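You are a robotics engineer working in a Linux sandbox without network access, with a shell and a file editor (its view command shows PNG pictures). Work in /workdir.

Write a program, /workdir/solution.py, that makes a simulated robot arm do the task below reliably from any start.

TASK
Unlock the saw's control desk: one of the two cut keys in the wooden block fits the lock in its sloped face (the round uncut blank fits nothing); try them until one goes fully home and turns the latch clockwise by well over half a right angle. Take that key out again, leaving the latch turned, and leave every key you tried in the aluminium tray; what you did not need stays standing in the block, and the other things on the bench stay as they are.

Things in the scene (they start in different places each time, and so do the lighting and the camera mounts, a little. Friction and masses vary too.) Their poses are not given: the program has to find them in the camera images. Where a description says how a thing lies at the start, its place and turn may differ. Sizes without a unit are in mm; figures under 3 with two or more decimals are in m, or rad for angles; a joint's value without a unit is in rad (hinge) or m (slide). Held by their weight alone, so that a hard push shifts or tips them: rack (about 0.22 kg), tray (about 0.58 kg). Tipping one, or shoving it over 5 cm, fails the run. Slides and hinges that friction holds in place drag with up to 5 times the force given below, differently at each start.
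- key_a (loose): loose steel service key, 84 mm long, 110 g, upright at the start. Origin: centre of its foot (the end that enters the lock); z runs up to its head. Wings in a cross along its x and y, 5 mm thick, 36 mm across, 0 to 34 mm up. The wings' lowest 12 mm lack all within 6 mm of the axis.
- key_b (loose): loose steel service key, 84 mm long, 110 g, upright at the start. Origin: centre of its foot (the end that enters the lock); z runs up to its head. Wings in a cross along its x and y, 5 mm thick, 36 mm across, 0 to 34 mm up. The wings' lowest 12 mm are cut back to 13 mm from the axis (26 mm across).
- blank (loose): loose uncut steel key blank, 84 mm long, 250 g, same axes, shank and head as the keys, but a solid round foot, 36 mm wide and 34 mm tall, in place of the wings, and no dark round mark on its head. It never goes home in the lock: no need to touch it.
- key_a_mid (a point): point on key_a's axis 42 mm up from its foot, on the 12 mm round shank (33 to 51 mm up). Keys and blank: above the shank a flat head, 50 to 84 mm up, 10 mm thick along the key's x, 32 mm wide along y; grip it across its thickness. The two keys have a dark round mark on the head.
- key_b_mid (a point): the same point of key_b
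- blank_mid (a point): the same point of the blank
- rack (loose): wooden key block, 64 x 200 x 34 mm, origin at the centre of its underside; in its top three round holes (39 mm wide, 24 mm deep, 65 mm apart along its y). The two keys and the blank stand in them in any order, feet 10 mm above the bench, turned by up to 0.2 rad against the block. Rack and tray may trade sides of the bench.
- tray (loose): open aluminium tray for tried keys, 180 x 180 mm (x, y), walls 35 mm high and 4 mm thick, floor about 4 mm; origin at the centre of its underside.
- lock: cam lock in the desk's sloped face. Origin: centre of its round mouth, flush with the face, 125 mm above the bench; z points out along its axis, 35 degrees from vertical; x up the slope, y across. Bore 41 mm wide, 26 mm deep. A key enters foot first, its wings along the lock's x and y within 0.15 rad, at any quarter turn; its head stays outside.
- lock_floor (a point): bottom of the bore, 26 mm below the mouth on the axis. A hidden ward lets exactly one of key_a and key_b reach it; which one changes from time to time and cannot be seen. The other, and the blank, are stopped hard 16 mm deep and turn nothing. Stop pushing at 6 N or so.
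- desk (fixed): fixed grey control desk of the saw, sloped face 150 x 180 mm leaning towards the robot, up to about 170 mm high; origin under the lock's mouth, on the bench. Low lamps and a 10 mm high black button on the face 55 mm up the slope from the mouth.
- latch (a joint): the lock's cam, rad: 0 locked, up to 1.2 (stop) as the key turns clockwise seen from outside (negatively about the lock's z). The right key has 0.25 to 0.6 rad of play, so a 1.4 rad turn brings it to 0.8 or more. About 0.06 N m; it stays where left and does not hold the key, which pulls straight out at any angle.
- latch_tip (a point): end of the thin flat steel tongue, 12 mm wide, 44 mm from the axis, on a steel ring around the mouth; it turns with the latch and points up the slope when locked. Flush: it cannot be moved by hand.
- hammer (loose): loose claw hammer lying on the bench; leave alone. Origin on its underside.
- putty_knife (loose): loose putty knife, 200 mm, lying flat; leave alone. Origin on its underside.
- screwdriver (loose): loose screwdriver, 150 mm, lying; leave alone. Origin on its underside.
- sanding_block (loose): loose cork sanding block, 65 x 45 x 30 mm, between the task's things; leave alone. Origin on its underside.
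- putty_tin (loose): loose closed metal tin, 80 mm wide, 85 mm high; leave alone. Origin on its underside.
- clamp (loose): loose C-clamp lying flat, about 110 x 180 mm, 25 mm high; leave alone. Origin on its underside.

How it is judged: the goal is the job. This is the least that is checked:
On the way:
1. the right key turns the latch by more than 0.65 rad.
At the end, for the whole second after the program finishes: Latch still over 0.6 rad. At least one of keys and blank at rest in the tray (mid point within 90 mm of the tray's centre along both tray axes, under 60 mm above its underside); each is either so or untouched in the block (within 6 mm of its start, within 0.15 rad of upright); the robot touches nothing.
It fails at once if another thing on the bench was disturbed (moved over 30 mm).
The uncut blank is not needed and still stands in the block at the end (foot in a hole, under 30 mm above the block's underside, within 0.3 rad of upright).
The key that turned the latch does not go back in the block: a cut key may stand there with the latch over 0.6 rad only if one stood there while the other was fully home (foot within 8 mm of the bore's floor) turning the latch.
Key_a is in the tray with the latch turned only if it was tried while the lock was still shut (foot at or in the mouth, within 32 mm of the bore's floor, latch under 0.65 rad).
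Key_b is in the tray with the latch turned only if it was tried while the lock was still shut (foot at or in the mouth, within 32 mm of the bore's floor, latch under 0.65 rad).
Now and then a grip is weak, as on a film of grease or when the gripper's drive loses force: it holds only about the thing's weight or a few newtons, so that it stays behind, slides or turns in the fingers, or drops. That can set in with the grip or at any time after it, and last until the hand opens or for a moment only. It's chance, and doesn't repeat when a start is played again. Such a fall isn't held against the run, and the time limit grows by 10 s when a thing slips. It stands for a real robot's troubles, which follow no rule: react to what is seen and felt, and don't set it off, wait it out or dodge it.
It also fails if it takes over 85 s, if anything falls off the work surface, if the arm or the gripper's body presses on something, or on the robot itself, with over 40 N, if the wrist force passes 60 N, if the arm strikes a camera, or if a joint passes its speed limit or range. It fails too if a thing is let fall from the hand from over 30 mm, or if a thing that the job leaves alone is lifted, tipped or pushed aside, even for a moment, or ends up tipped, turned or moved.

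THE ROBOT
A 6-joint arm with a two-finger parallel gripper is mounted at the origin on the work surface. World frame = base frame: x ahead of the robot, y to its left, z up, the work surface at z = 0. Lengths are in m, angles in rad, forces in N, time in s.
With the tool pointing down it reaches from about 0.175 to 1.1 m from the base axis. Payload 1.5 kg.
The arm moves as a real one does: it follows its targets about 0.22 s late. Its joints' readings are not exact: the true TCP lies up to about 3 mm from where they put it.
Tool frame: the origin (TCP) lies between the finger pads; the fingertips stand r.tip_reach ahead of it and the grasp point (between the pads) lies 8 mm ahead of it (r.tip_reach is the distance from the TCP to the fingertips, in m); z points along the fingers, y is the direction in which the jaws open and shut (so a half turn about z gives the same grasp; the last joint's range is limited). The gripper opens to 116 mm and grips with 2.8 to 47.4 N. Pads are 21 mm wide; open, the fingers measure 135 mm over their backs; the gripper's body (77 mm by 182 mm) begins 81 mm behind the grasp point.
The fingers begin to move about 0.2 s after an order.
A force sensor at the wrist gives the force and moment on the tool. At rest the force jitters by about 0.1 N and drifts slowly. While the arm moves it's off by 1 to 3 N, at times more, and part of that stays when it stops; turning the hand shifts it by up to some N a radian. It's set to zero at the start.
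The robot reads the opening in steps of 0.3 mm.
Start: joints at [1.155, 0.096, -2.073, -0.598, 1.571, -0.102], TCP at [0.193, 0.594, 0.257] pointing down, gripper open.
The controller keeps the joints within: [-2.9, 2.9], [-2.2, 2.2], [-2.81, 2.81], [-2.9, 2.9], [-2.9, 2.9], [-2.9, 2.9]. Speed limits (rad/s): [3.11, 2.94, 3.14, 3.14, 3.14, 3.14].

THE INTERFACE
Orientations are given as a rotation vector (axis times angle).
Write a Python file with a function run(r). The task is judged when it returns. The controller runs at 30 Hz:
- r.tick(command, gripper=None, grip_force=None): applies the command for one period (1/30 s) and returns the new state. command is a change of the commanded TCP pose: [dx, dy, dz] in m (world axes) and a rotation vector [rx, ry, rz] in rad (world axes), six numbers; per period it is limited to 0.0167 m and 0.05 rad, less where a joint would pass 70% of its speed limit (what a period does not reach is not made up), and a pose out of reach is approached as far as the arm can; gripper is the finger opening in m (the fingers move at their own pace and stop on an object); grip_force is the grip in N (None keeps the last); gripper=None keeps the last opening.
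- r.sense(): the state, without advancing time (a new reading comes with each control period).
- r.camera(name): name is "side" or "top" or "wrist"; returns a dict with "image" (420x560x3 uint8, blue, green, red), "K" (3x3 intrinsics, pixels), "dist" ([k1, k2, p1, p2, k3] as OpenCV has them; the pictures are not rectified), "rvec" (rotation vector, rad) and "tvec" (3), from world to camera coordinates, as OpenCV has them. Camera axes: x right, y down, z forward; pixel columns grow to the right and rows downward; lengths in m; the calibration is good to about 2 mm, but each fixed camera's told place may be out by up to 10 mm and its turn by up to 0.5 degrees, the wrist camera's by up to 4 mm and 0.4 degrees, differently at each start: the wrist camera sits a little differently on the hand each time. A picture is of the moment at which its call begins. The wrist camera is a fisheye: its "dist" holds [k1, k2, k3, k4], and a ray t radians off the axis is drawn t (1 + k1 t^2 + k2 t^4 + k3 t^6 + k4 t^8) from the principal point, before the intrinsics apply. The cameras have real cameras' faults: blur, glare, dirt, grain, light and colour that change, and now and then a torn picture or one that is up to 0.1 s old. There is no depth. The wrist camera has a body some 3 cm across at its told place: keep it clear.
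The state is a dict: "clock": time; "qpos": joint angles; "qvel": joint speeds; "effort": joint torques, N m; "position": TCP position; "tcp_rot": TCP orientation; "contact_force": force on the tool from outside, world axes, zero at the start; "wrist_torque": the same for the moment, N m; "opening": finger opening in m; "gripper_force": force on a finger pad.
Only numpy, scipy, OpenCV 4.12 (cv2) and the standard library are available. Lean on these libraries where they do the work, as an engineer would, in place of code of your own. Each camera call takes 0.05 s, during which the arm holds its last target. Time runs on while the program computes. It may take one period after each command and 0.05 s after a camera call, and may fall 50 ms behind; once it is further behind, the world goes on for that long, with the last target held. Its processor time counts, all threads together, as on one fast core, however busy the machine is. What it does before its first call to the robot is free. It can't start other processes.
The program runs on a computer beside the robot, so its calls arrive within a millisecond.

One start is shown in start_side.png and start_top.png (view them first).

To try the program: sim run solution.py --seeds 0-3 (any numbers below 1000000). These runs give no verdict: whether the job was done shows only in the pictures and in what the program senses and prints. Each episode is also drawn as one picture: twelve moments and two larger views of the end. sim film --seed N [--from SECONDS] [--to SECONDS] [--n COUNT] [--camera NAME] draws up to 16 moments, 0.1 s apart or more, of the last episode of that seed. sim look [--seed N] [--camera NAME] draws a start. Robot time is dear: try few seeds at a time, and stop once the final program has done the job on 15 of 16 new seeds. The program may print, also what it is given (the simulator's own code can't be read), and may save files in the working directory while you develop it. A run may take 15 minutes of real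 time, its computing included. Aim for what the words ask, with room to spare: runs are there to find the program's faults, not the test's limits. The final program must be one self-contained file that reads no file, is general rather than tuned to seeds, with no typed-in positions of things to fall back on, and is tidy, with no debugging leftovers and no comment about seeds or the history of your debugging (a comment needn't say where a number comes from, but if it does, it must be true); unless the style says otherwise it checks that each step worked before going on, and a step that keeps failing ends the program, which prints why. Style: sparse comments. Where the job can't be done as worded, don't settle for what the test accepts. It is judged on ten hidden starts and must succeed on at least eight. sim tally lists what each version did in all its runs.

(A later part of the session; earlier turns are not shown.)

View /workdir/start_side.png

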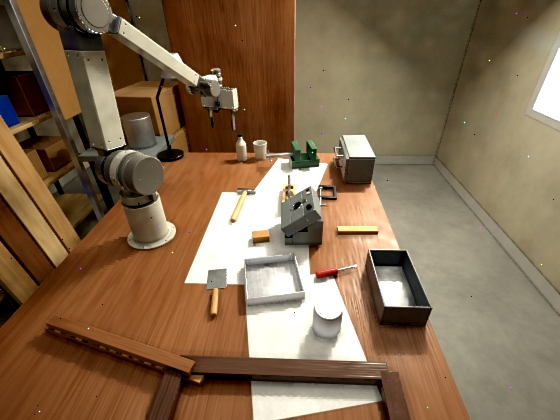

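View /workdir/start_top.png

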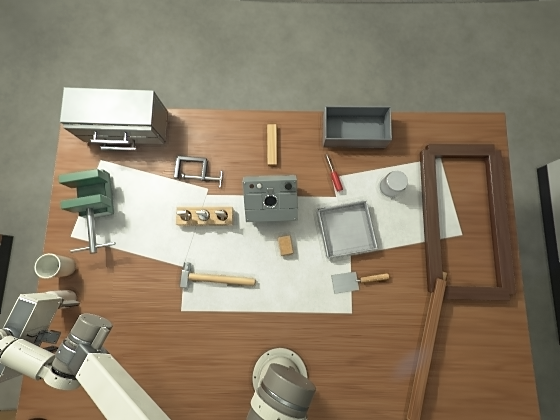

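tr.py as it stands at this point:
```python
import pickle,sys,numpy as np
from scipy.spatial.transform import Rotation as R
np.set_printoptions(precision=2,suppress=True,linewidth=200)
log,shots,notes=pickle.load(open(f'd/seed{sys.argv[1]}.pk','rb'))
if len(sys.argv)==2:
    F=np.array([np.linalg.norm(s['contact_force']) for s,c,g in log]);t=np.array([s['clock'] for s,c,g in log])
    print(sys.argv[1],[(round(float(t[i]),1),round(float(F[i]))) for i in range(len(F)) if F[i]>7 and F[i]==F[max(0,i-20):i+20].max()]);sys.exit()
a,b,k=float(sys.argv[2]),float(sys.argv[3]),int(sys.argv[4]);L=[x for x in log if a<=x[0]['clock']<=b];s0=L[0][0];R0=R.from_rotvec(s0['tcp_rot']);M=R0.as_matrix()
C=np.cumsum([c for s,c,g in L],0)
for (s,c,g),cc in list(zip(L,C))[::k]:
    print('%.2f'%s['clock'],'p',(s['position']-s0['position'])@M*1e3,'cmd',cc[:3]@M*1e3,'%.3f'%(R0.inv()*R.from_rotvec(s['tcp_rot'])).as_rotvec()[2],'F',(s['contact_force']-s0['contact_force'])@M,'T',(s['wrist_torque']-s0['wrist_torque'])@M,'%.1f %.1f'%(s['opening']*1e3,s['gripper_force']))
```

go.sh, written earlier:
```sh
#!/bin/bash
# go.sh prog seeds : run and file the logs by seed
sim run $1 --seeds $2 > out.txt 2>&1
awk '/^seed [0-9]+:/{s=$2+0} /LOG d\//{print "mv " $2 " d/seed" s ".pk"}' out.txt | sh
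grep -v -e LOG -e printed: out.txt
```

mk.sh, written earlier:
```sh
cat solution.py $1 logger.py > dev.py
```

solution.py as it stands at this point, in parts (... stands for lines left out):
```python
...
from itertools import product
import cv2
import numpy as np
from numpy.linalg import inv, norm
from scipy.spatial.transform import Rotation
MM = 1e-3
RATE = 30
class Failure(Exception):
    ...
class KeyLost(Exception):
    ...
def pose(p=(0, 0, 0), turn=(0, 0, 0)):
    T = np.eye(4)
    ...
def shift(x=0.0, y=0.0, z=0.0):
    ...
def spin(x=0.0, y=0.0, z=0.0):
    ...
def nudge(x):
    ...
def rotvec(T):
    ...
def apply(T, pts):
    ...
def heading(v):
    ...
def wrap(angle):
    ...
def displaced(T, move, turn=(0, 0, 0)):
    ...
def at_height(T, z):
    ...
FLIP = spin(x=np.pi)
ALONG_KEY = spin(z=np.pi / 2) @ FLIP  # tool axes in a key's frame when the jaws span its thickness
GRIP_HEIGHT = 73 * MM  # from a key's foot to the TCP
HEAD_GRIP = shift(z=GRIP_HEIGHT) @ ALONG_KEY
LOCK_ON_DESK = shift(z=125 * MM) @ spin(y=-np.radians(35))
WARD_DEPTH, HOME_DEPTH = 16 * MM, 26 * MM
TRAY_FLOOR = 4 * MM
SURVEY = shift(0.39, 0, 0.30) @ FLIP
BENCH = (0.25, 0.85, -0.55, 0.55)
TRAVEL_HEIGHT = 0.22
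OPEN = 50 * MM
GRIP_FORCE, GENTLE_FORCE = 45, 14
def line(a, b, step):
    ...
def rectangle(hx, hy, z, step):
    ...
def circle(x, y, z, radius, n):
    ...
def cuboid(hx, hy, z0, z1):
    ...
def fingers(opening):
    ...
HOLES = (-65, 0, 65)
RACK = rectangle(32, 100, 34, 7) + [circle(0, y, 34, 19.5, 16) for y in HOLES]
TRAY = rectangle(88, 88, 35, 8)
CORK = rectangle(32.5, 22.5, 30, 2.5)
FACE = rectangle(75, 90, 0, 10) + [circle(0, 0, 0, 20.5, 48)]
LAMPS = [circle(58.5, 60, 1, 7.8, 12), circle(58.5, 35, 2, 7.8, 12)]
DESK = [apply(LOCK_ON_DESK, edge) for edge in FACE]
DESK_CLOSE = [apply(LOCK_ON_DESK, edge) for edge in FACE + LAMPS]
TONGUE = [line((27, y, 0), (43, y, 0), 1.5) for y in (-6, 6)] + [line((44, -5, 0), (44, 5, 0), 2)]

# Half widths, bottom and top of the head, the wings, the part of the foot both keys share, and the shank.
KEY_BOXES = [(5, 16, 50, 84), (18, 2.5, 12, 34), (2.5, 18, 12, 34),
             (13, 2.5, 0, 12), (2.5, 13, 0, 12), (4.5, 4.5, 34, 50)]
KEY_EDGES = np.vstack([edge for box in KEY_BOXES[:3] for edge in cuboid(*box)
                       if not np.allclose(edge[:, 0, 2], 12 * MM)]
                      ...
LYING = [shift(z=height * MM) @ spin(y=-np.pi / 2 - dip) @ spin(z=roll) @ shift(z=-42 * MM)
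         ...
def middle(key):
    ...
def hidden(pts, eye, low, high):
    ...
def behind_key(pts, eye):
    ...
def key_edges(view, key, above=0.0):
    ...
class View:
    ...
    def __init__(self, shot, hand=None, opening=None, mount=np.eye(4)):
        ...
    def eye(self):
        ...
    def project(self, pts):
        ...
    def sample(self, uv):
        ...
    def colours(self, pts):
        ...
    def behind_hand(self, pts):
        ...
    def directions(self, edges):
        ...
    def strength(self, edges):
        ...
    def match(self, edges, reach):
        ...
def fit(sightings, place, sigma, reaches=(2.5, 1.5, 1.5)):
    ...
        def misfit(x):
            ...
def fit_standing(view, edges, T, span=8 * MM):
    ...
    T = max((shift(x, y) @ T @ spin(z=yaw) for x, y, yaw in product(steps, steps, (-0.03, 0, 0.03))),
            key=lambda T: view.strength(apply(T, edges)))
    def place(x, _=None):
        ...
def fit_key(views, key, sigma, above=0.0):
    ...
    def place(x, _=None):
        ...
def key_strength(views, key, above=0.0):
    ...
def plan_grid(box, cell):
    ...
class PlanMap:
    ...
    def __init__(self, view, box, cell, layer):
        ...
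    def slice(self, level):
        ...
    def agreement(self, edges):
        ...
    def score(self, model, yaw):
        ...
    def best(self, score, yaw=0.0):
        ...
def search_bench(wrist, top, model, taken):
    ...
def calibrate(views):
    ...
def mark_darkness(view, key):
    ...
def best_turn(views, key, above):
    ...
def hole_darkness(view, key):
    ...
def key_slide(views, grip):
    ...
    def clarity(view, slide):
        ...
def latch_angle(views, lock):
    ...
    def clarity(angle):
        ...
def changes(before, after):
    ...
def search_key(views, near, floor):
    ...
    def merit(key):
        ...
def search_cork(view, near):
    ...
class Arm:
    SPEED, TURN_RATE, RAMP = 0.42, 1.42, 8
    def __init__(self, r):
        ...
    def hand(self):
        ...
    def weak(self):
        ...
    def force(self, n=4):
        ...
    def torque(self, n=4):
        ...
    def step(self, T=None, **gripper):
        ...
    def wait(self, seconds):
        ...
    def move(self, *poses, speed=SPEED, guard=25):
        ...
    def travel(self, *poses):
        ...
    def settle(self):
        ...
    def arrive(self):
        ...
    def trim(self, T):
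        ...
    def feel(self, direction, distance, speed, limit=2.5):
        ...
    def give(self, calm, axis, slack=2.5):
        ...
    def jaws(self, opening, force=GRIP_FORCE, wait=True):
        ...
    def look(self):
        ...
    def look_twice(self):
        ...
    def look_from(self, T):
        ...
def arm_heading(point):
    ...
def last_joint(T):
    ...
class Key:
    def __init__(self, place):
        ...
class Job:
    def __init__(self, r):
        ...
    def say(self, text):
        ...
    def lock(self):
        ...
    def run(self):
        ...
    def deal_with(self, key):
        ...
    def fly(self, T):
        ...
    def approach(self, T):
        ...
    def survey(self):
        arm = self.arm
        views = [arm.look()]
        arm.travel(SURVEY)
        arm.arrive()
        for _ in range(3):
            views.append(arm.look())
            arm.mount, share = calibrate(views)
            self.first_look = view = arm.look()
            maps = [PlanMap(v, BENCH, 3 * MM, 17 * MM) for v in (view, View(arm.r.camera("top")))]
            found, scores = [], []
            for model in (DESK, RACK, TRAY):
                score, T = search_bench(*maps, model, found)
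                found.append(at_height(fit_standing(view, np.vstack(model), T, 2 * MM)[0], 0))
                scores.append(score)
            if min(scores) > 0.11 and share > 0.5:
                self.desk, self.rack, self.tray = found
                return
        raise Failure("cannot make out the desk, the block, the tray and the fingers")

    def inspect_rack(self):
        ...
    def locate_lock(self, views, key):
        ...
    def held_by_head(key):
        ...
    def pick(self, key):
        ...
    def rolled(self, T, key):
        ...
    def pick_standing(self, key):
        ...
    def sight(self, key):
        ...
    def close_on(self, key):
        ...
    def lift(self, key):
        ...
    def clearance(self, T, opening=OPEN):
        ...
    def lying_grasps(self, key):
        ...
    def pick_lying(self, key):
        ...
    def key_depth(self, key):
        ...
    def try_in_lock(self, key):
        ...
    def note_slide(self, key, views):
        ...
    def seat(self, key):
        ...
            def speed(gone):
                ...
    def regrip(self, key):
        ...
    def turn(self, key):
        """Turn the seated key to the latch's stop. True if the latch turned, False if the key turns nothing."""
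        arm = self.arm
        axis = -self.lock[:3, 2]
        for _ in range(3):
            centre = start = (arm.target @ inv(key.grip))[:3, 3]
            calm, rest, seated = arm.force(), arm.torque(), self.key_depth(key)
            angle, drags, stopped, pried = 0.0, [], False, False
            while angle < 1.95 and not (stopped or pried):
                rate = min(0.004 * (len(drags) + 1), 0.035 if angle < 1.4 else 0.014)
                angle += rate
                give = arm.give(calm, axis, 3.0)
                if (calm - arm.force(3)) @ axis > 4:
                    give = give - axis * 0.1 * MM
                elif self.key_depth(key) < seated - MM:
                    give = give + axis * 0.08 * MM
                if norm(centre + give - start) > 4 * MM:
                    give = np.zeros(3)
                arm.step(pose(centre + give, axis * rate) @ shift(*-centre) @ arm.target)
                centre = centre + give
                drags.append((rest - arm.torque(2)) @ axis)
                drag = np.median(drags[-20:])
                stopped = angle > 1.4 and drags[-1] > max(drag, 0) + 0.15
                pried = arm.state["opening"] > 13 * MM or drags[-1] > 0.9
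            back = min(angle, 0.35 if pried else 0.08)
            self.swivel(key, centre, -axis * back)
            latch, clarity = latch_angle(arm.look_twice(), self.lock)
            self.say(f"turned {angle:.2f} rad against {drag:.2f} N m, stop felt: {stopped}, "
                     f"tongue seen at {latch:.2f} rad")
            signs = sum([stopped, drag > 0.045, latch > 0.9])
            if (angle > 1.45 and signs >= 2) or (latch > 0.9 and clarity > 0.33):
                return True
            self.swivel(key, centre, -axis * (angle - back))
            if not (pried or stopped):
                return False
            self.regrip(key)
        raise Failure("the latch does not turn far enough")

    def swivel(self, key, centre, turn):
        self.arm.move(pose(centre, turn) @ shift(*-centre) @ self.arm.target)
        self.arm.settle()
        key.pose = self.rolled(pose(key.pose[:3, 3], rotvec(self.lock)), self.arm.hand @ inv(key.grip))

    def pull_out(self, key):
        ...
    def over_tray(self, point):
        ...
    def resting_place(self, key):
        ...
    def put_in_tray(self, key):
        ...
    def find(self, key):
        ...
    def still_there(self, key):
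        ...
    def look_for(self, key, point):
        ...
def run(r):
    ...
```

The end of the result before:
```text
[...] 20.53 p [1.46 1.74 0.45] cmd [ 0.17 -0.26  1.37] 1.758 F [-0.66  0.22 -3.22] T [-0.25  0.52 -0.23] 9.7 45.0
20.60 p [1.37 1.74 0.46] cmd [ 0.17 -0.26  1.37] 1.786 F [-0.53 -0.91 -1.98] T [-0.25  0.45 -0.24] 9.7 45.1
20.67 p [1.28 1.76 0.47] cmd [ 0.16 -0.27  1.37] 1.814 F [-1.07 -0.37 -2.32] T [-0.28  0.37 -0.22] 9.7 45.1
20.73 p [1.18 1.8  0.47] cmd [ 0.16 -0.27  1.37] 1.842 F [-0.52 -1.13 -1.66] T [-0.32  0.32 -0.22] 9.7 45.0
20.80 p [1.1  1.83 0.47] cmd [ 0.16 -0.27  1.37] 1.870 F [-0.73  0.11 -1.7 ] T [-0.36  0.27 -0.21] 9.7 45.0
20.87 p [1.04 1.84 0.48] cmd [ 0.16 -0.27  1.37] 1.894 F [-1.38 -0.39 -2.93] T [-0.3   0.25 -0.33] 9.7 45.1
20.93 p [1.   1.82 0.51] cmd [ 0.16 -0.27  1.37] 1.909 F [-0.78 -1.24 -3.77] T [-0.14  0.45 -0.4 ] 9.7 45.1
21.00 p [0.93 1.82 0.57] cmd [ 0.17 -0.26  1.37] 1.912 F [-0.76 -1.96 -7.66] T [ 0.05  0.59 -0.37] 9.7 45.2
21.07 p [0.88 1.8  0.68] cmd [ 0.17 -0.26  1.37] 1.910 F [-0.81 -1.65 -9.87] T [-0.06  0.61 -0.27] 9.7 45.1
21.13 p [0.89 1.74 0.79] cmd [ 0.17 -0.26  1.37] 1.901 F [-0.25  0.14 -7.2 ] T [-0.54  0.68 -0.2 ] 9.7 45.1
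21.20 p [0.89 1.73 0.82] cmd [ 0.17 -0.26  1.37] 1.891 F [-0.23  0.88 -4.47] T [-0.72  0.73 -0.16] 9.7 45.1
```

```bash
cd /workdir && cat > e.py <<'E'
exec(open('ed.py').read())
rep(" for y in (-6, 6)] + [line((44, -5, 0), (44, 5, 0), 2)]"," for y in (-6, 6)]")
rep("""        for _ in range(3):
            centre = start""","""        for attempt in range(3):
            centre = start""")
rep("while angle < 1.95 and","while angle < 2.1 and")
rep("elif self.key_depth(key) < seated - MM:","elif self.key_depth(key) < seated - MM and (centre - start) @ axis < 3 * MM:")
rep("""clarity > 0.33):
                return True
            self.swivel(key, centre, -axis * (angle - back))
            if not (pried or stopped):
                return False
""","""clarity > 0.2):
                return True
            if not (pried or stopped or (signs and attempt == 0)):
                return False
            self.swivel(key, centre, -axis * (angle - back))
""")
rep("""        self.arm.move(pose(centre, turn) @ shift(*-centre) @ self.arm.target)
""","""        \"\"\"Turn the key back in the lock, easing it off the bore's floor.\"\"\"
        self.arm.move(pose(centre + self.lock[:3, 2] * 1.5 * MM, turn) @ shift(*-centre) @ self.arm.target)
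""")
save()
E
python3 e.py; python3 - <<'E'
import pickle,glob,numpy as np
for f in sorted(glob.glob('/workdir/d/seed*.pk')):
    log,_,_=pickle.load(open(f,'rb')); q=np.array([s['qpos'] for s,c,g in log]); print(f[-9:],q[:,5].min().round(2),q[:,5].max().round(2),end=' | ')
E
sh mk.sh; ./go.sh dev.py 23; python3 tr.py 23
```

```text
/seed0.pk -2.08 0.36 | /seed1.pk -2.24 0.02 | seed10.pk -2.16 0.14 | seed11.pk -2.39 0.76 | seed12.pk -1.56 0.17 | seed13.pk -2.06 0.19 | seed14.pk -2.14 0.17 | seed15.pk -2.29 0.14 | seed16.pk -1.61 0.15 | seed17.pk -2.02 0.01 | seed18.pk -1.47 0.58 | seed19.pk -2.58 0.22 | /seed2.pk -1.55 0.21 | seed20.pk -2.36 0.01 | seed21.pk -2.36 0.22 | seed22.pk -2.59 0.43 | seed23.pk -2.03 0.41 | seed24.pk -1.73 0.03 | seed25.pk -1.64 0.28 | /seed3.pk -2.44 0.62 | /seed4.pk -1.62 0.97 | /seed5.pk -2.36 0.3 | /seed6.pk -2.28 0.09 | /seed7.pk -2.12 0.09 | /seed8.pk -2.45 0.01 | /seed9.pk -2.1 0.01 | seed 23: ran (32.7 s, 1.42 s of it while the program computed)
  peaks (forces smoothed over 0.04 s; joint_speed as a share of its limit): {'wrist_N': 11.67, 'joint_speed': 0.61}
      6.1 s  the blank stands in hole 1 from the robot's right
     18.1 s  the key stops 26.3 mm deep
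     21.8 s  turned 2.01 rad against 0.21 N m, stop felt: True, tongue seen at 1.26 rad
     30.5 s  found the key in the tray
     30.5 s  done: the latch is turned and the tried keys are in the tray
seed 23 drawn, picture: /workdir/pics/film_73_23.png
1 run
23 [(17.7, 9), (19.5, 7), (21.3, 8), (22.1, 11), (26.5, 9)]
```

View /workdir/pics/film_73_23.png

```bash
cd /workdir && python3 tr.py 23 24.5 28 3; awk 'length>120' solution.py; python3 -m pyflakes solution.py 2>&1 | head; sed -n 826,868p solution.py
```

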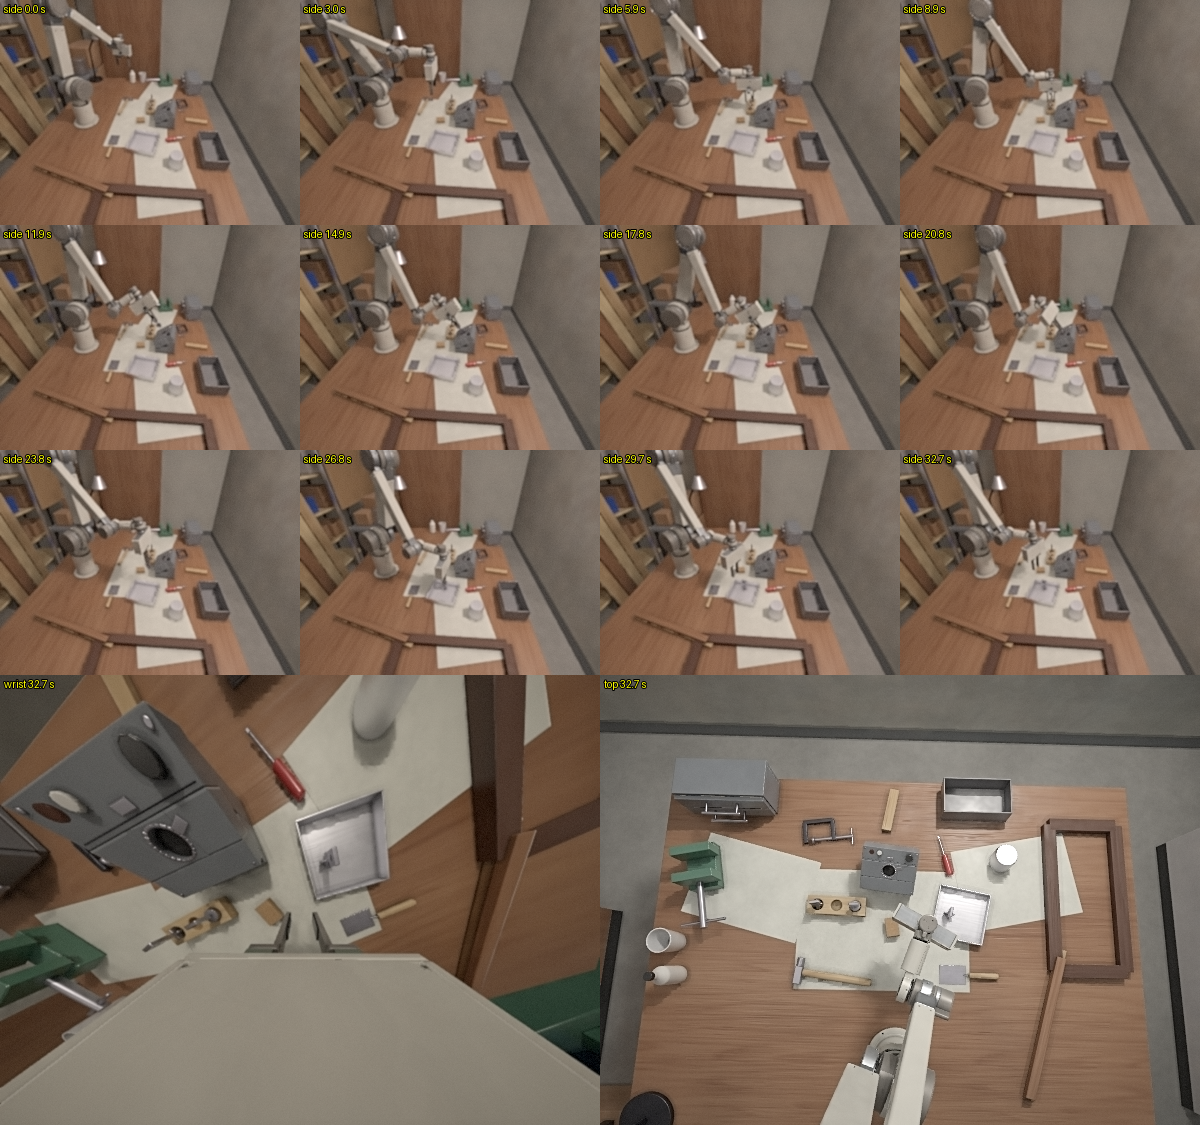

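```text
24.51 p [0. 0. 0.] cmd [0. 0. 0.] 0.000 F [0. 0. 0.] T [0. 0. 0.] 9.7 45.0
24.61 p [0.14 0.97 1.06] cmd [0. 0. 0.] 0.001 F [-0.95 -0.38  0.19] T [ 0.01 -0.    0.02] 9.7 45.0
24.71 p [0.08 1.54 1.88] cmd [0. 0. 0.] 0.002 F [-0.49 -0.57 -0.17] T [0.   0.   0.01] 9.7 45.0
24.86 p [-0.07  1.9   2.77] cmd [-0.02  0.04  3.6 ] 0.002 F [-0.71 -0.33 -0.17] T [-0.   -0.    0.01] 9.7 45.0
24.96 p [-0.45  1.89  4.38] cmd [-0.03  0.08  7.2 ] 0.002 F [-0.45 -0.11 -0.36] T [ 0.02 -0.01  0.  ] 9.7 45.0
25.06 p [-0.64  1.9   7.2 ] cmd [-0.05  0.12 10.8 ] 0.002 F [-0.45 -0.78 -0.72] T [ 0.01 -0.01 -0.  ] 9.7 45.0
25.16 p [-0.71  1.95 10.62] cmd [-0.06  0.16 14.4 ] 0.002 F [-1.1  -0.22  0.5 ] T [-0.  0.  0.] 9.7 45.0
25.26 p [-0.74  1.99 14.16] cmd [-0.08  0.2  18.  ] 0.002 F [-0.48 -0.47  0.32] T [0.01 0.   0.02] 9.7 45.0
25.36 p [-0.74  2.03 17.68] cmd [-0.1   0.24 21.6 ] 0.002 F [-1.2  -0.87  0.97] T [0.01 0.   0.02] 9.7 45.0
25.46 p [-0.71  2.1  21.18] cmd [-0.11  0.28 25.2 ] 0.002 F [-1.2  -0.46 -0.67] T [ 0.02 -0.    0.01] 9.7 45.0
25.56 p [-0.69  2.15 24.71] cmd [-0.13  0.32 28.8 ] 0.002 F [-0.75 -0.31  0.25] T [0.   0.01 0.  ] 9.7 45.0
25.66 p [-0.69  2.19 28.26] cmd [-0.14  0.36 32.4 ] 0.002 F [-0.89 -0.57 -0.04] T [0.01 0.   0.01] 9.7 45.0
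25.76 p [-0.69  2.23 31.84] cmd [-0.16  0.4  36.  ] 0.002 F [-1.62 -0.21 -0.63] T [ 0.01  0.   -0.01] 9.7 45.0
25.86 p [-0.7   2.28 35.42] cmd [-0.17  0.43 38.63] 0.002 F [-1.63 -1.22  0.27] T [0.01 0.02 0.01] 9.7 45.0
25.96 p [-0.82  2.28 38.87] cmd [-0.17  0.44 39.33] 0.002 F [-1.01 -0.77  0.61] T [ 0.01 -0.01  0.01] 9.7 45.0
26.06 p [-0.98  2.27 41.25] cmd [-0.18  0.45 40.03] 0.002 F [-1.11 -0.56  0.3 ] T [ 0.01 -0.02  0.01] 9.7 45.0
26.16 p [-0.85  2.32 42.42] cmd [-0.18  0.45 40.73] 0.002 F [-1.   -0.06  0.43] T [-0.01  0.   -0.  ] 9.7 45.0
26.26 p [-0.7   2.38 43.16] cmd [-0.18  0.46 41.43] 0.002 F [-0.78 -0.57 -0.13] T [ 0.01 -0.    0.01] 9.7 45.0
26.36 p [-0.65  2.4  43.89] cmd [-0.19  0.47 42.13] 0.002 F [-0.78 -0.6   0.03] T [ 0.   -0.01 -0.  ] 9.7 45.0
26.46 p [-0.16  2.55 44.2 ] cmd [-0.18  0.45 40.32] 0.002 F [-1.47 -0.76 -7.  ] T [ 0.08 -0.27  0.01] 9.7 45.0
26.56 p [ 0.09  2.63 44.22] cmd [-0.18  0.45 40.32] 0.002 F [-2.2  -0.9  -8.85] T [ 0.1  -0.38  0.02] 9.7 45.0
26.66 p [ 0.08  2.63 44.22] cmd [-0.18  0.44 39.92] 0.002 F [-2.28 -0.88 -8.77] T [ 0.09 -0.39  0.01] 9.7 45.0
26.76 p [ 0.08  2.62 44.22] cmd [-0.17  0.44 39.32] 0.002 F [-2.11 -0.8  -8.71] T [ 0.1  -0.39  0.01] 9.7 45.0
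26.86 p [ 0.09  2.63 44.22] cmd [-0.17  0.43 38.72] 0.002 F [-2.39 -0.88 -8.64] T [ 0.09 -0.39  0.01] 9.7 45.0
26.96 p [ 0.08  2.63 44.23] cmd [-0.17  0.42 38.12] 0.002 F [-2.17 -0.99 -8.76] T [ 0.1  -0.38  0.01] 9.7 45.0
27.06 p [-0.08  2.58 44.16] cmd [-0.17  0.42 37.92] 0.002 F [-0.08 -0.2  -2.94] T [-0.04  0.12 -0.01] 9.7 45.0
27.16 p [-0.92  2.32 44.07] cmd [-0.17  0.42 37.92] 0.002 F [-1.   -0.34 -0.31] T [ 0.02 -0.01  0.  ] 9.7 45.0
27.26 p [-0.89  2.31 43.08] cmd [-0.17  0.42 37.92] 0.002 F [-0.64 -1.16 -1.33] T [0.01 0.01 0.01] 14.1 0.0
27.36 p [-0.74  2.35 42.19] cmd [-0.17  0.42 37.92] 0.002 F [-0.98 -0.6  -0.99] T [ 0.01 -0.01  0.  ] 26.2 0.0
27.46 p [-0.72  2.35 41.77] cmd [-0.17  0.42 37.92] 0.002 F [-0.6  -0.41 -1.12] T [-0.   -0.01 -0.  ] 37.0 0.0
27.56 p [-0.75  2.34 41.63] cmd [-0.17  0.42 37.92] 0.002 F [-0.41 -0.48 -1.04] T [0.   0.   0.01] 39.4 0.0
27.66 p [-0.79  2.32 41.59] cmd [-0.16  0.41 36.51] 0.002 F [-0.74 -0.46 -1.04] T [0.01 0.   0.01] 39.7 0.0
27.76 p [-1.05  2.25 41.32] cmd [-0.11  0.27 23.86] 0.002 F [-0.85 -0.27 -1.29] T [0.01 0.   0.01] 39.7 0.0
27.86 p [-2.11  1.88 37.82] cmd [-0.03  0.08  6.99] 0.002 F [-0.14 -0.83 -0.44] T [ 0.   -0.01  0.01] 39.7 0.0
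27.96 p [-3.15  1.43 27.93] cmd [ 0.03 -0.06 -5.67] 0.002 F [-0.13 -1.48 -1.54] T [-0.    0.01  0.02] 39.7 0.0
        boxes += [(K, (0, 0, 42), (10, 18, 42))
                  for K in [self.blank] + [k.pose for k in self.keys if k.where == "rack"]]
        boxes += [(self.tray @ spin(z=i * np.pi / 2), (88, 0, 17), (2, 90, 18)) for i in range(4)]
        if self.cork is not None:
            boxes.append((self.cork, (0, 0, 15), (34, 24, 16)))
        return MM * min(norm(np.maximum(np.abs(apply(inv(F), pts) / MM - centre) - half, 0), axis=1).min()
                        for F, centre, half in boxes)

    def lying_grasps(self, key):
        """Hand poses and openings for a fallen key, best first.

        A key that is yet to be tried is best taken aslant by its head, so that it can be stood up.
        """
        floor = TRAY_FLOOR if self.over_tray(key.pose[:3, 3]) else 0
        dip = -np.arcsin(key.pose[2, 2])
        ways = [] if key.tried else [(68, lean + dip, False) for lean in (0.7, 0.55, 0.9, 0.4)]
        ways += [(66, 0, False), (20, 0, False)] + [(42, lean, True) for lean in (0, 0.35, -0.35, 0.7, -0.7)]
        ways += [(66, 0.4, False), (20, -0.4, False), (66, 0.8, False), (20, -0.8, False)]
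        for (along, lean, endwise), half_turn in product(ways, (0, np.pi)):
            point = apply(key.pose, np.array([0, 0, along * MM]))
            point[2] = max(point[2] - 3 * MM, floor + 11 * MM * (np.cos(lean) + abs(np.sin(lean))) + 3 * MM)
            over = pose(point, (0, 0, heading(-key.pose[:, 2]) + endwise * np.pi / 2))
            yield over @ spin(y=-lean) @ FLIP @ spin(z=half_turn) @ shift(z=-8 * MM), (100 if endwise else 46) * MM

    def pick_lying(self, key):
        arm = self.arm
        options = [(T, opening, min(self.clearance(T @ shift(z=-back), opening) for back in (0, 0.025, 0.05)))
                   for T, opening in self.lying_grasps(key) if abs(last_joint(T)) < 2.45
                   and not any(norm(T[:3, 3] - B[:3, 3]) < 15 * MM and abs(T[:3, 1] @ B[:3, 1]) > 0.8
                               for B in key.bumped)]
        grasp, opening, gap = max(options, key=lambda o: min(o[2], 6 * MM), default=(None, None, 0))
        if gap < MM:
            raise Failure("the fallen key lies where the fingers cannot get at it")
        arm.jaws(opening, wait=False)
        self.fly(grasp @ shift(z=-0.045))
        arm.arrive()
        clear = arm.move(grasp, speed=0.04, guard=4)
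        arm.settle()
        if not clear or arm.jaws(0, GENTLE_FORCE) < 8 * MM:
            key.bumped.append(grasp)
            arm.jaws(opening)
            arm.travel(grasp @ shift(z=-0.05))
            raise KeyLost
```

```bash
cd /workdir && md5sum solution.py && sim run solution.py --seeds 100-103
```

```text
1d78dc5748d5141648c6647271919cbb  solution.py
seed 100: ran (29.65 s, 0.57 s of it while the program computed)
  peaks (forces smoothed over 0.04 s; joint_speed as a share of its limit): {'wrist_N': 8.78, 'joint_speed': 0.63}
  printed:
      6.2 s  the blank stands in hole 2 from the robot's right
     18.3 s  the key stops 27.0 mm deep
     21.4 s  turned 1.73 rad against 0.10 N m, stop felt: True, tongue seen at 1.18 rad
     28.3 s  done: the latch is turned and the tried keys are in the tray
seed 101: ran (29.41 s, 0.56 s of it while the program computed)
  peaks (forces smoothed over 0.04 s; joint_speed as a share of its limit): {'wrist_N': 7.96, 'joint_speed': 0.56}
  printed:
      6.0 s  the blank stands in hole 1 from the robot's right
     18.3 s  the key stops 27.1 mm deep
     21.4 s  turned 1.74 rad against 0.07 N m, stop felt: True, tongue seen at 1.20 rad
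     28.1 s  done: the latch is turned and the tried keys are in the tray
seed 102: ran (29.56 s, 0.57 s of it while the program computed)
  peaks (forces smoothed over 0.04 s; joint_speed as a share of its limit): {'wrist_N': 9.94, 'joint_speed': 0.66}
  printed:
      6.2 s  the blank stands in hole 1 from the robot's right
     18.3 s  the key stops 26.4 mm deep
     21.4 s  turned 1.75 rad against 0.23 N m, stop felt: True, tongue seen at 1.16 rad
     28.2 s  done: the latch is turned and the tried keys are in the tray
seed 103: ran (29.62 s, 0.57 s of it while the program computed)
  peaks (forces smoothed over 0.04 s; joint_speed as a share of its limit): {'wrist_N': 8.86, 'joint_speed': 0.68}
  printed:
      6.6 s  the blank stands in hole 1 from the robot's right
     18.4 s  the key stops 27.0 mm deep
     21.6 s  turned 1.75 rad against 0.18 N m, stop felt: True, tongue seen at 1.18 rad
     28.3 s  done: the latch is turned and the tried keys are in the tray
seed 100 drawn, picture: /workdir/pics/film_77_100.png
seed 101 drawn, picture: /workdir/pics/film_77_101.png
seed 102 drawn, picture: /workdir/pics/film_77_102.png
seed 103 drawn, picture: /workdir/pics/film_77_103.png
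4 run
```

```bash
cd /workdir && sim run solution.py --seeds 104-109
```

```text
seed 104: ran (29.33 s, 0.52 s of it while the program computed)
  peaks (forces smoothed over 0.04 s; joint_speed as a share of its limit): {'wrist_N': 8.82, 'joint_speed': 0.54}
  printed:
      6.1 s  the blank stands in hole 1 from the robot's right
     18.1 s  the key stops 26.4 mm deep
     21.2 s  turned 1.77 rad against 0.25 N m, stop felt: True, tongue seen at 1.26 rad
     28.0 s  done: the latch is turned and the tried keys are in the tray
seed 105: ran (40.67 s, 0.57 s of it while the program computed)
  peaks (forces smoothed over 0.04 s; joint_speed as a share of its limit): {'wrist_N': 8.26, 'joint_speed': 0.66}
  printed:
      6.0 s  the blank stands in hole 2 from the robot's right
      9.8 s  the grip is not holding; gripping the key afresh
     18.8 s  the key catches -3.4 mm deep
     21.0 s  the key catches -3.4 mm deep
     23.4 s  the key catches -3.4 mm deep
     25.7 s  the key catches -3.5 mm deep
     28.1 s  the key catches -3.2 mm deep
     30.6 s  the key catches -3.4 mm deep
     33.1 s  the key catches -3.7 mm deep
     36.1 s  the key catches -3.4 mm deep
     39.0 s  the key catches -3.8 mm deep
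     39.4 s  stopped: the key does not enter the lock
seed 106: ran (29.34 s, 0.56 s of it while the program computed)
  peaks (forces smoothed over 0.04 s; joint_speed as a share of its limit): {'wrist_N': 11.58, 'joint_speed': 0.62}
  printed:
      6.1 s  the blank stands in hole 2 from the robot's right
     17.9 s  the key stops 26.8 mm deep
     21.0 s  turned 1.78 rad against 0.34 N m, stop felt: True, tongue seen at 1.22 rad
     28.0 s  done: the latch is turned and the tried keys are in the tray
seed 107: ran (29.32 s, 0.57 s of it while the program computed)
  peaks (forces smoothed over 0.04 s; joint_speed as a share of its limit): {'wrist_N': 9.36, 'joint_speed': 0.52}
  printed:
      6.0 s  the blank stands in hole 3 from the robot's right
     17.9 s  the key stops 27.7 mm deep
     20.9 s  turned 1.73 rad against 0.05 N m, stop felt: True, tongue seen at 1.14 rad
     28.0 s  done: the latch is turned and the tried keys are in the tray
seed 108: ran (29.57 s, 0.55 s of it while the program computed)
  peaks (forces smoothed over 0.04 s; joint_speed as a share of its limit): {'wrist_N': 11.76, 'joint_speed': 0.57}
  printed:
      6.0 s  the blank stands in hole 2 from the robot's right
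     17.8 s  the key stops 26.7 mm deep
     21.4 s  turned 1.99 rad against 0.16 N m, stop felt: True, tongue seen at 1.16 rad
     28.2 s  done: the latch is turned and the tried keys are in the tray
seed 109: ran (49.91 s, 0.54 s of it while the program computed)
  peaks (forces smoothed over 0.04 s; joint_speed as a share of its limit): {'wrist_N': 9.15, 'joint_speed': 0.45}
  printed:
      6.1 s  the blank stands in hole 1 from the robot's right
     17.1 s  the key stops 16.9 mm deep
     38.4 s  the key stops 26.9 mm deep
     41.5 s  turned 1.78 rad against 0.29 N m, stop felt: True, tongue seen at 1.20 rad
     48.6 s  done: the latch is turned and the tried keys are in the tray
seed 104 drawn, picture: /workdir/pics/film_83_104.png
seed 105 drawn, picture: /workdir/pics/film_83_105.png
seed 106 drawn, picture: /workdir/pics/film_83_106.png
seed 107 drawn, picture: /workdir/pics/film_83_107.png
seed 108 drawn, picture: /workdir/pics/film_83_108.png
seed 109 drawn, picture: /workdir/pics/film_83_109.png
6 run
```

```bash
cd /workdir && sim film --seed 105 --from 8.5 --to 21 --n 16 --camera wrist; sim film --seed 105 --from 14 --to 20 --n 4 --camera wrist;  sim film --seed 105 --from 14 --to 20 --n 4 --camera side
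```

```text
picture: /workdir/pics/part_2_105.png
picture: /workdir/pics/part_3_105.png
picture: /workdir/pics/part_4_105.png
```

View /workdir/pics/part_2_105.png

View /workdir/pics/part_3_105.png

View /workdir/pics/film_83_105.png

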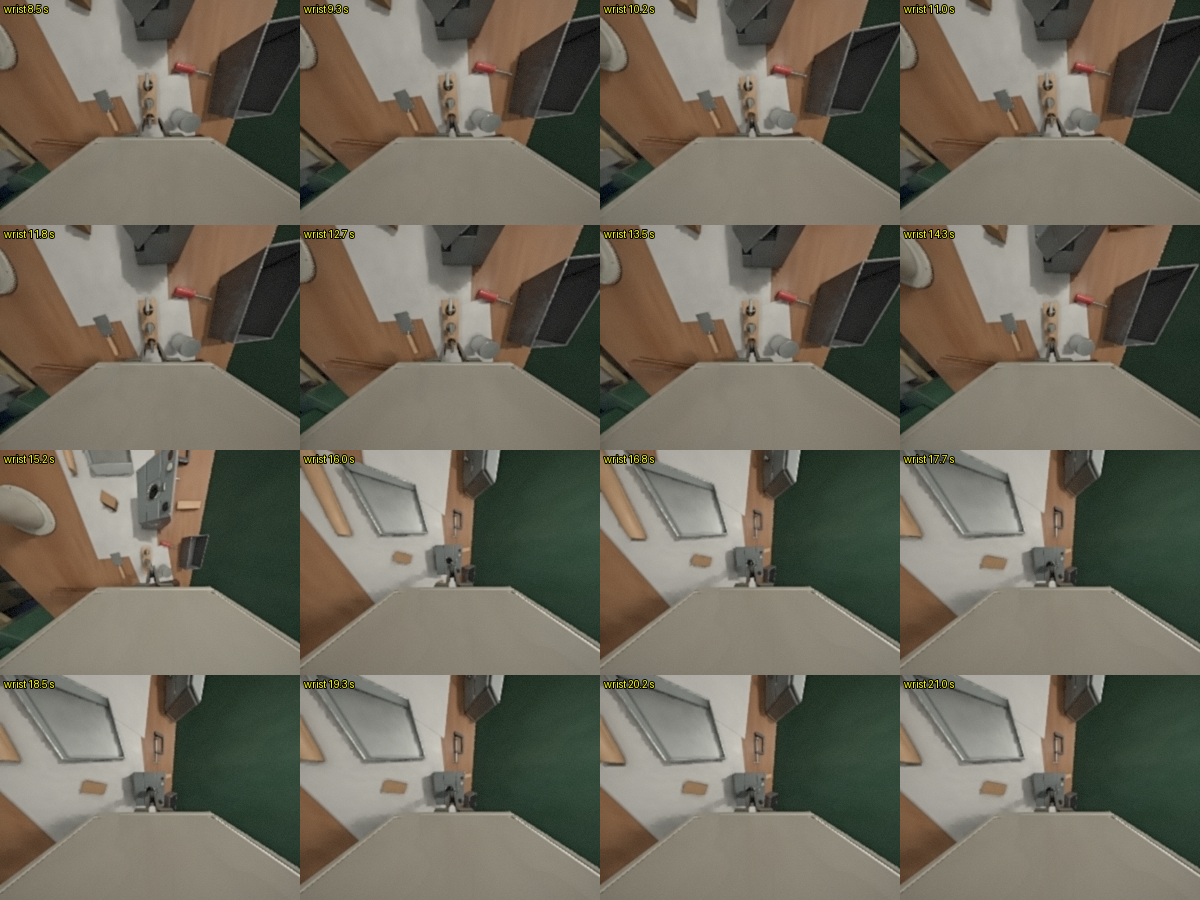

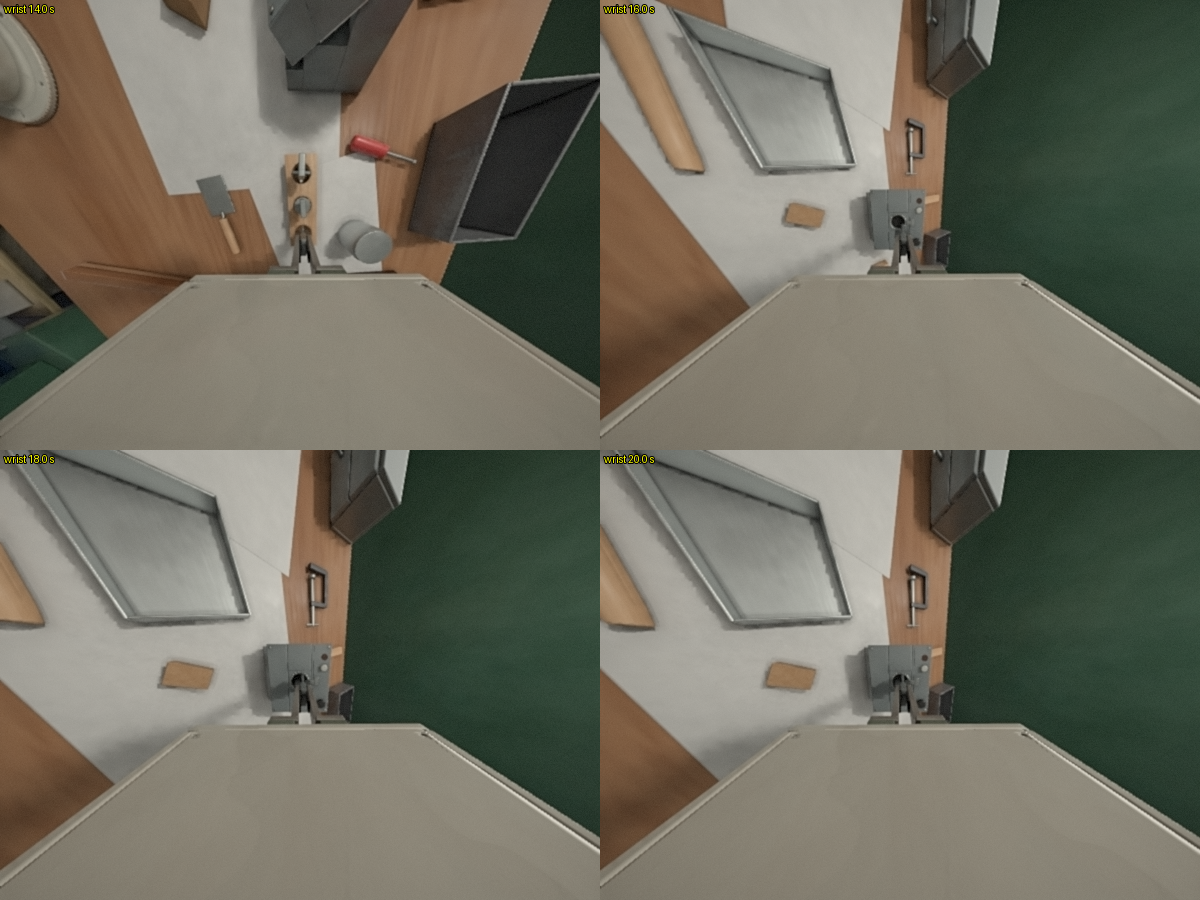

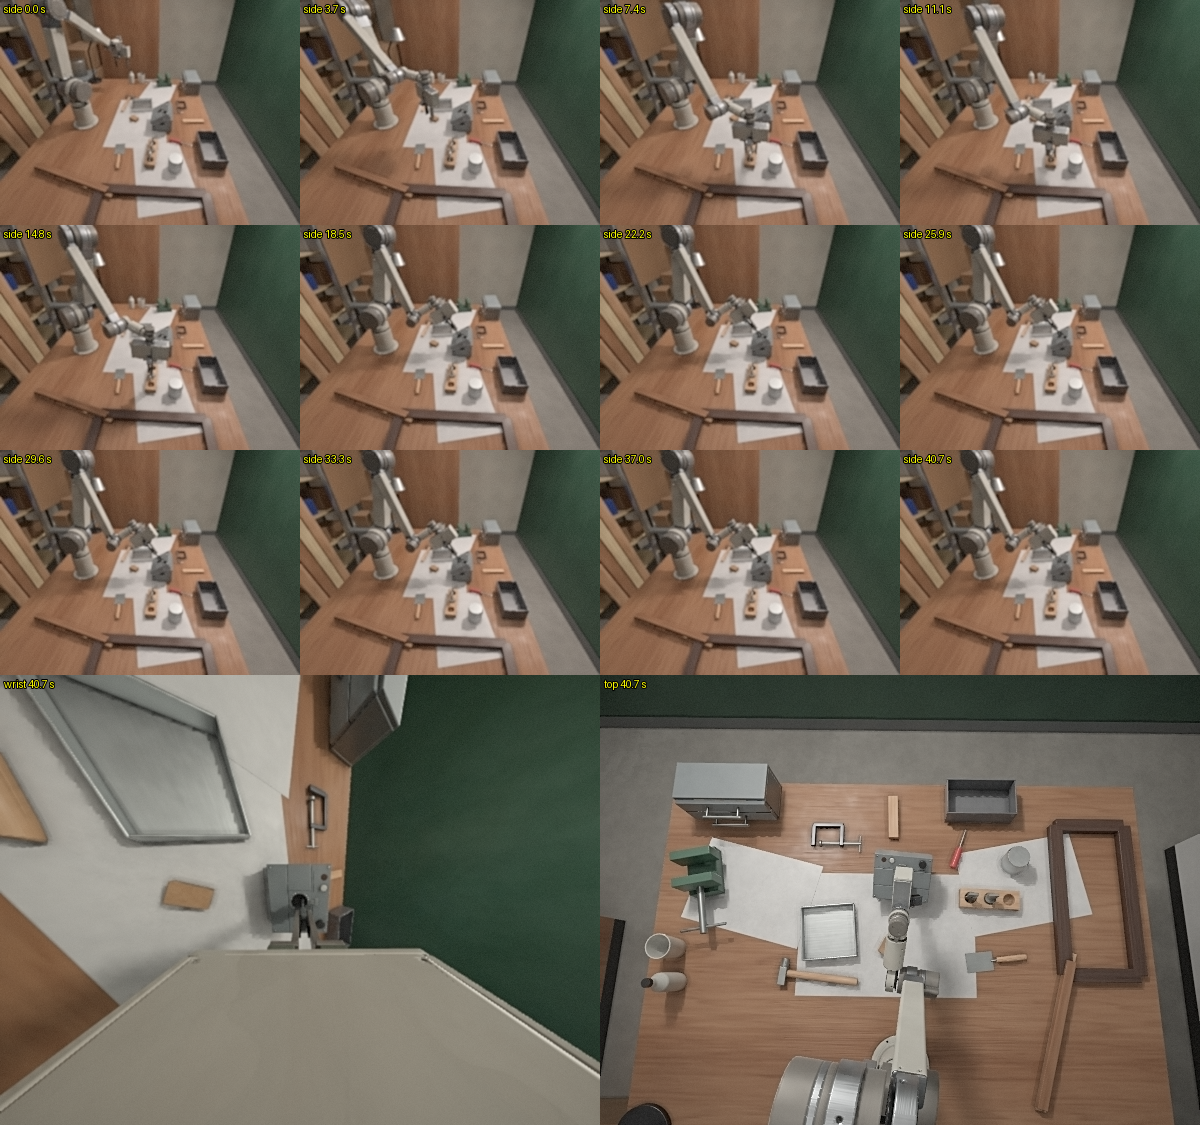

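```bash
cd /workdir && sim film --seed 105 --from 9.6 --to 16.6 --n 4 --camera wrist; sim film --seed 104 --from 9.8 --to 15.0 --n 4 --camera wrist; python3 - <<'E'
import cv2,numpy as np,glob
rows=[]
for f in ['pics/part_3_105.png',sorted(glob.glob('pics/part_*_105.png'))[-1],sorted(glob.glob('pics/part_*_104.png'))[-1]]:
    im=cv2.imread(f);r=[]
    for i in range(4):
        y,x=450*(i//2),600*(i%2)
        r.append(cv2.resize(im[y+195:y+285,x+265:x+345],None,fx=5,fy=5,interpolation=cv2.INTER_CUBIC))
    rows.append(np.hstack(r))
cv2.imwrite('m0.png',np.clip((np.vstack(rows)/255.)**0.7*280,0,255).astype(np.uint8))
E
```

View /workdir/m0.png

```text
picture: /workdir/pics/part_5_105.png
picture: /workdir/pics/part_6_104.png
```

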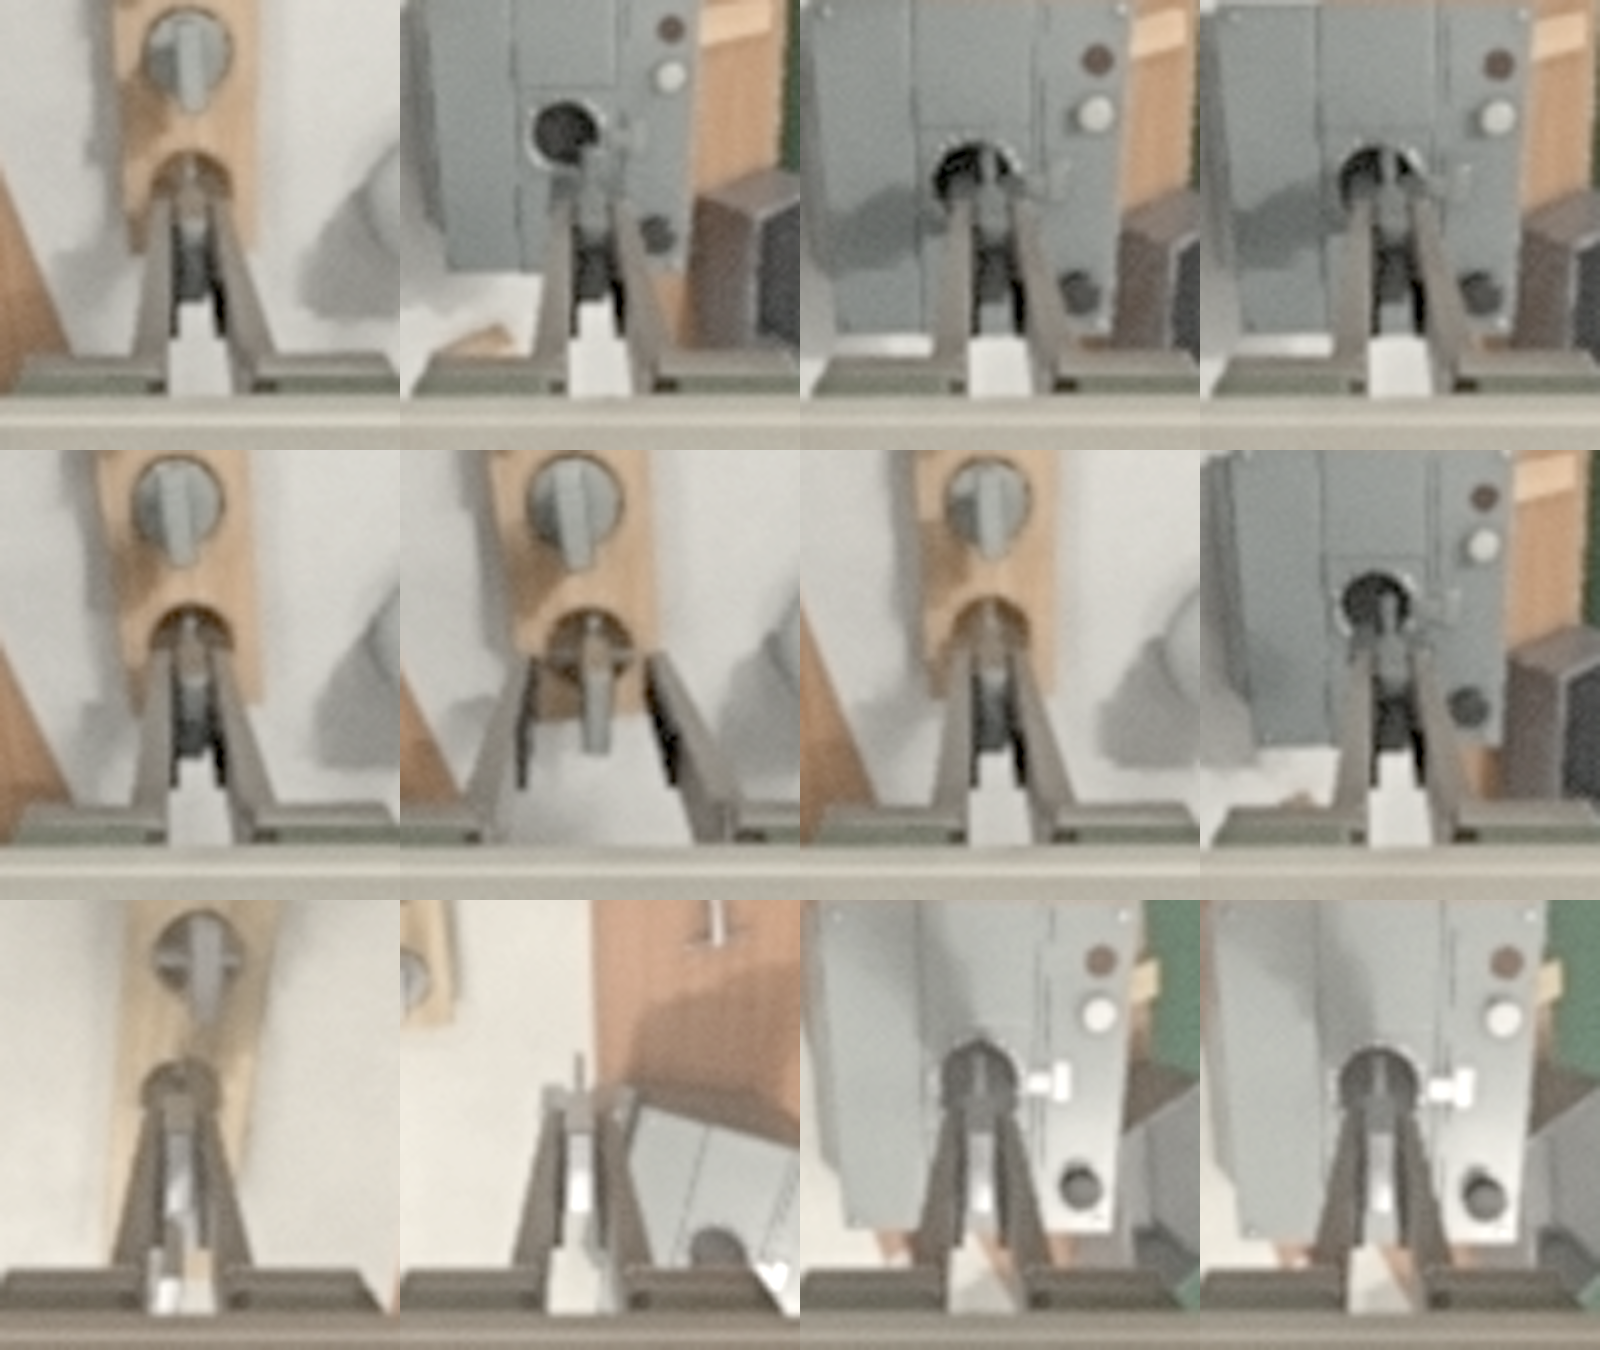

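```bash
cd /workdir && cat mk.sh; cat log*.py 2>/dev/null | head -60; sh mk.sh; ./go.sh dev.py 105; ls t*.py
```

```text
cat solution.py $1 logger.py > dev.py

import pickle as _pk, time as _t, traceback as _tb
_run=run
class _R:
    def __init__(s,r): s.r=r;s.tip_reach=r.tip_reach;s.log=[];s.shots=[];s.notes=[]
    def sense(s): return s.r.sense()
    def tick(s,c,gripper=None,grip_force=None):
        st=s.r.tick(c,gripper,grip_force);s.log.append((st,np.array(c),gripper));return st
    def camera(s,n):
        st=s.r.sense();c=s.r.camera(n);s.shots.append((n,st,c));return c
    def note(s,*a): s.notes.append((s.r.sense()['clock'],len(s.log),len(s.shots),a))
def run(r):
    w=_R(r);name='d/r_%d.pk'%(_t.time()*1e4%1e10);print('LOG',name)
    try:_run(w)
    except Exception: print(_tb.format_exc())
    finally:_pk.dump((w.log,w.shots,w.notes),open(name,'wb'))
seed 105: stopped at 83.66 s: the force at the wrist passed 60 N (83.66 s, 3.35 s of it while the program computed)
  peaks (forces smoothed over 0.04 s; joint_speed as a share of its limit): {'wrist_N': 60.52, 'joint_speed': 0.7}
      6.0 s  the blank stands in hole 2 from the robot's right
     14.8 s  the key catches -3.2 mm deep
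     17.0 s  the key catches -3.3 mm deep
     19.5 s  the key catches -3.4 mm deep
     22.0 s  the key catches -3.3 mm deep
     25.4 s  the key slid 23 mm in the fingers
     25.4 s  the key stops 25.8 mm deep
     25.4 s  gripping the key afresh
     28.5 s  the key is not where it should be
     35.5 s  found the key on the bench
     53.0 s  found the key in the tray
     69.3 s  found the key in the tray
     79.4 s  the key catches -1.6 mm deep
     81.3 s  the key slid 30 mm in the fingers
     81.3 s  the key stops 28.9 mm deep
     81.3 s  gripping the key afresh
seed 105 drawn, picture: /workdir/pics/film_84_105.png
1 run
t1.py
t10.py
t11.py
t12.py
t13.py
t14.py
t15.py
t16.py
t17.py
t2.py
t3.py
t4.py
t5.py
t6.py
t7.py
t8.py
t9.py
tr.py
```

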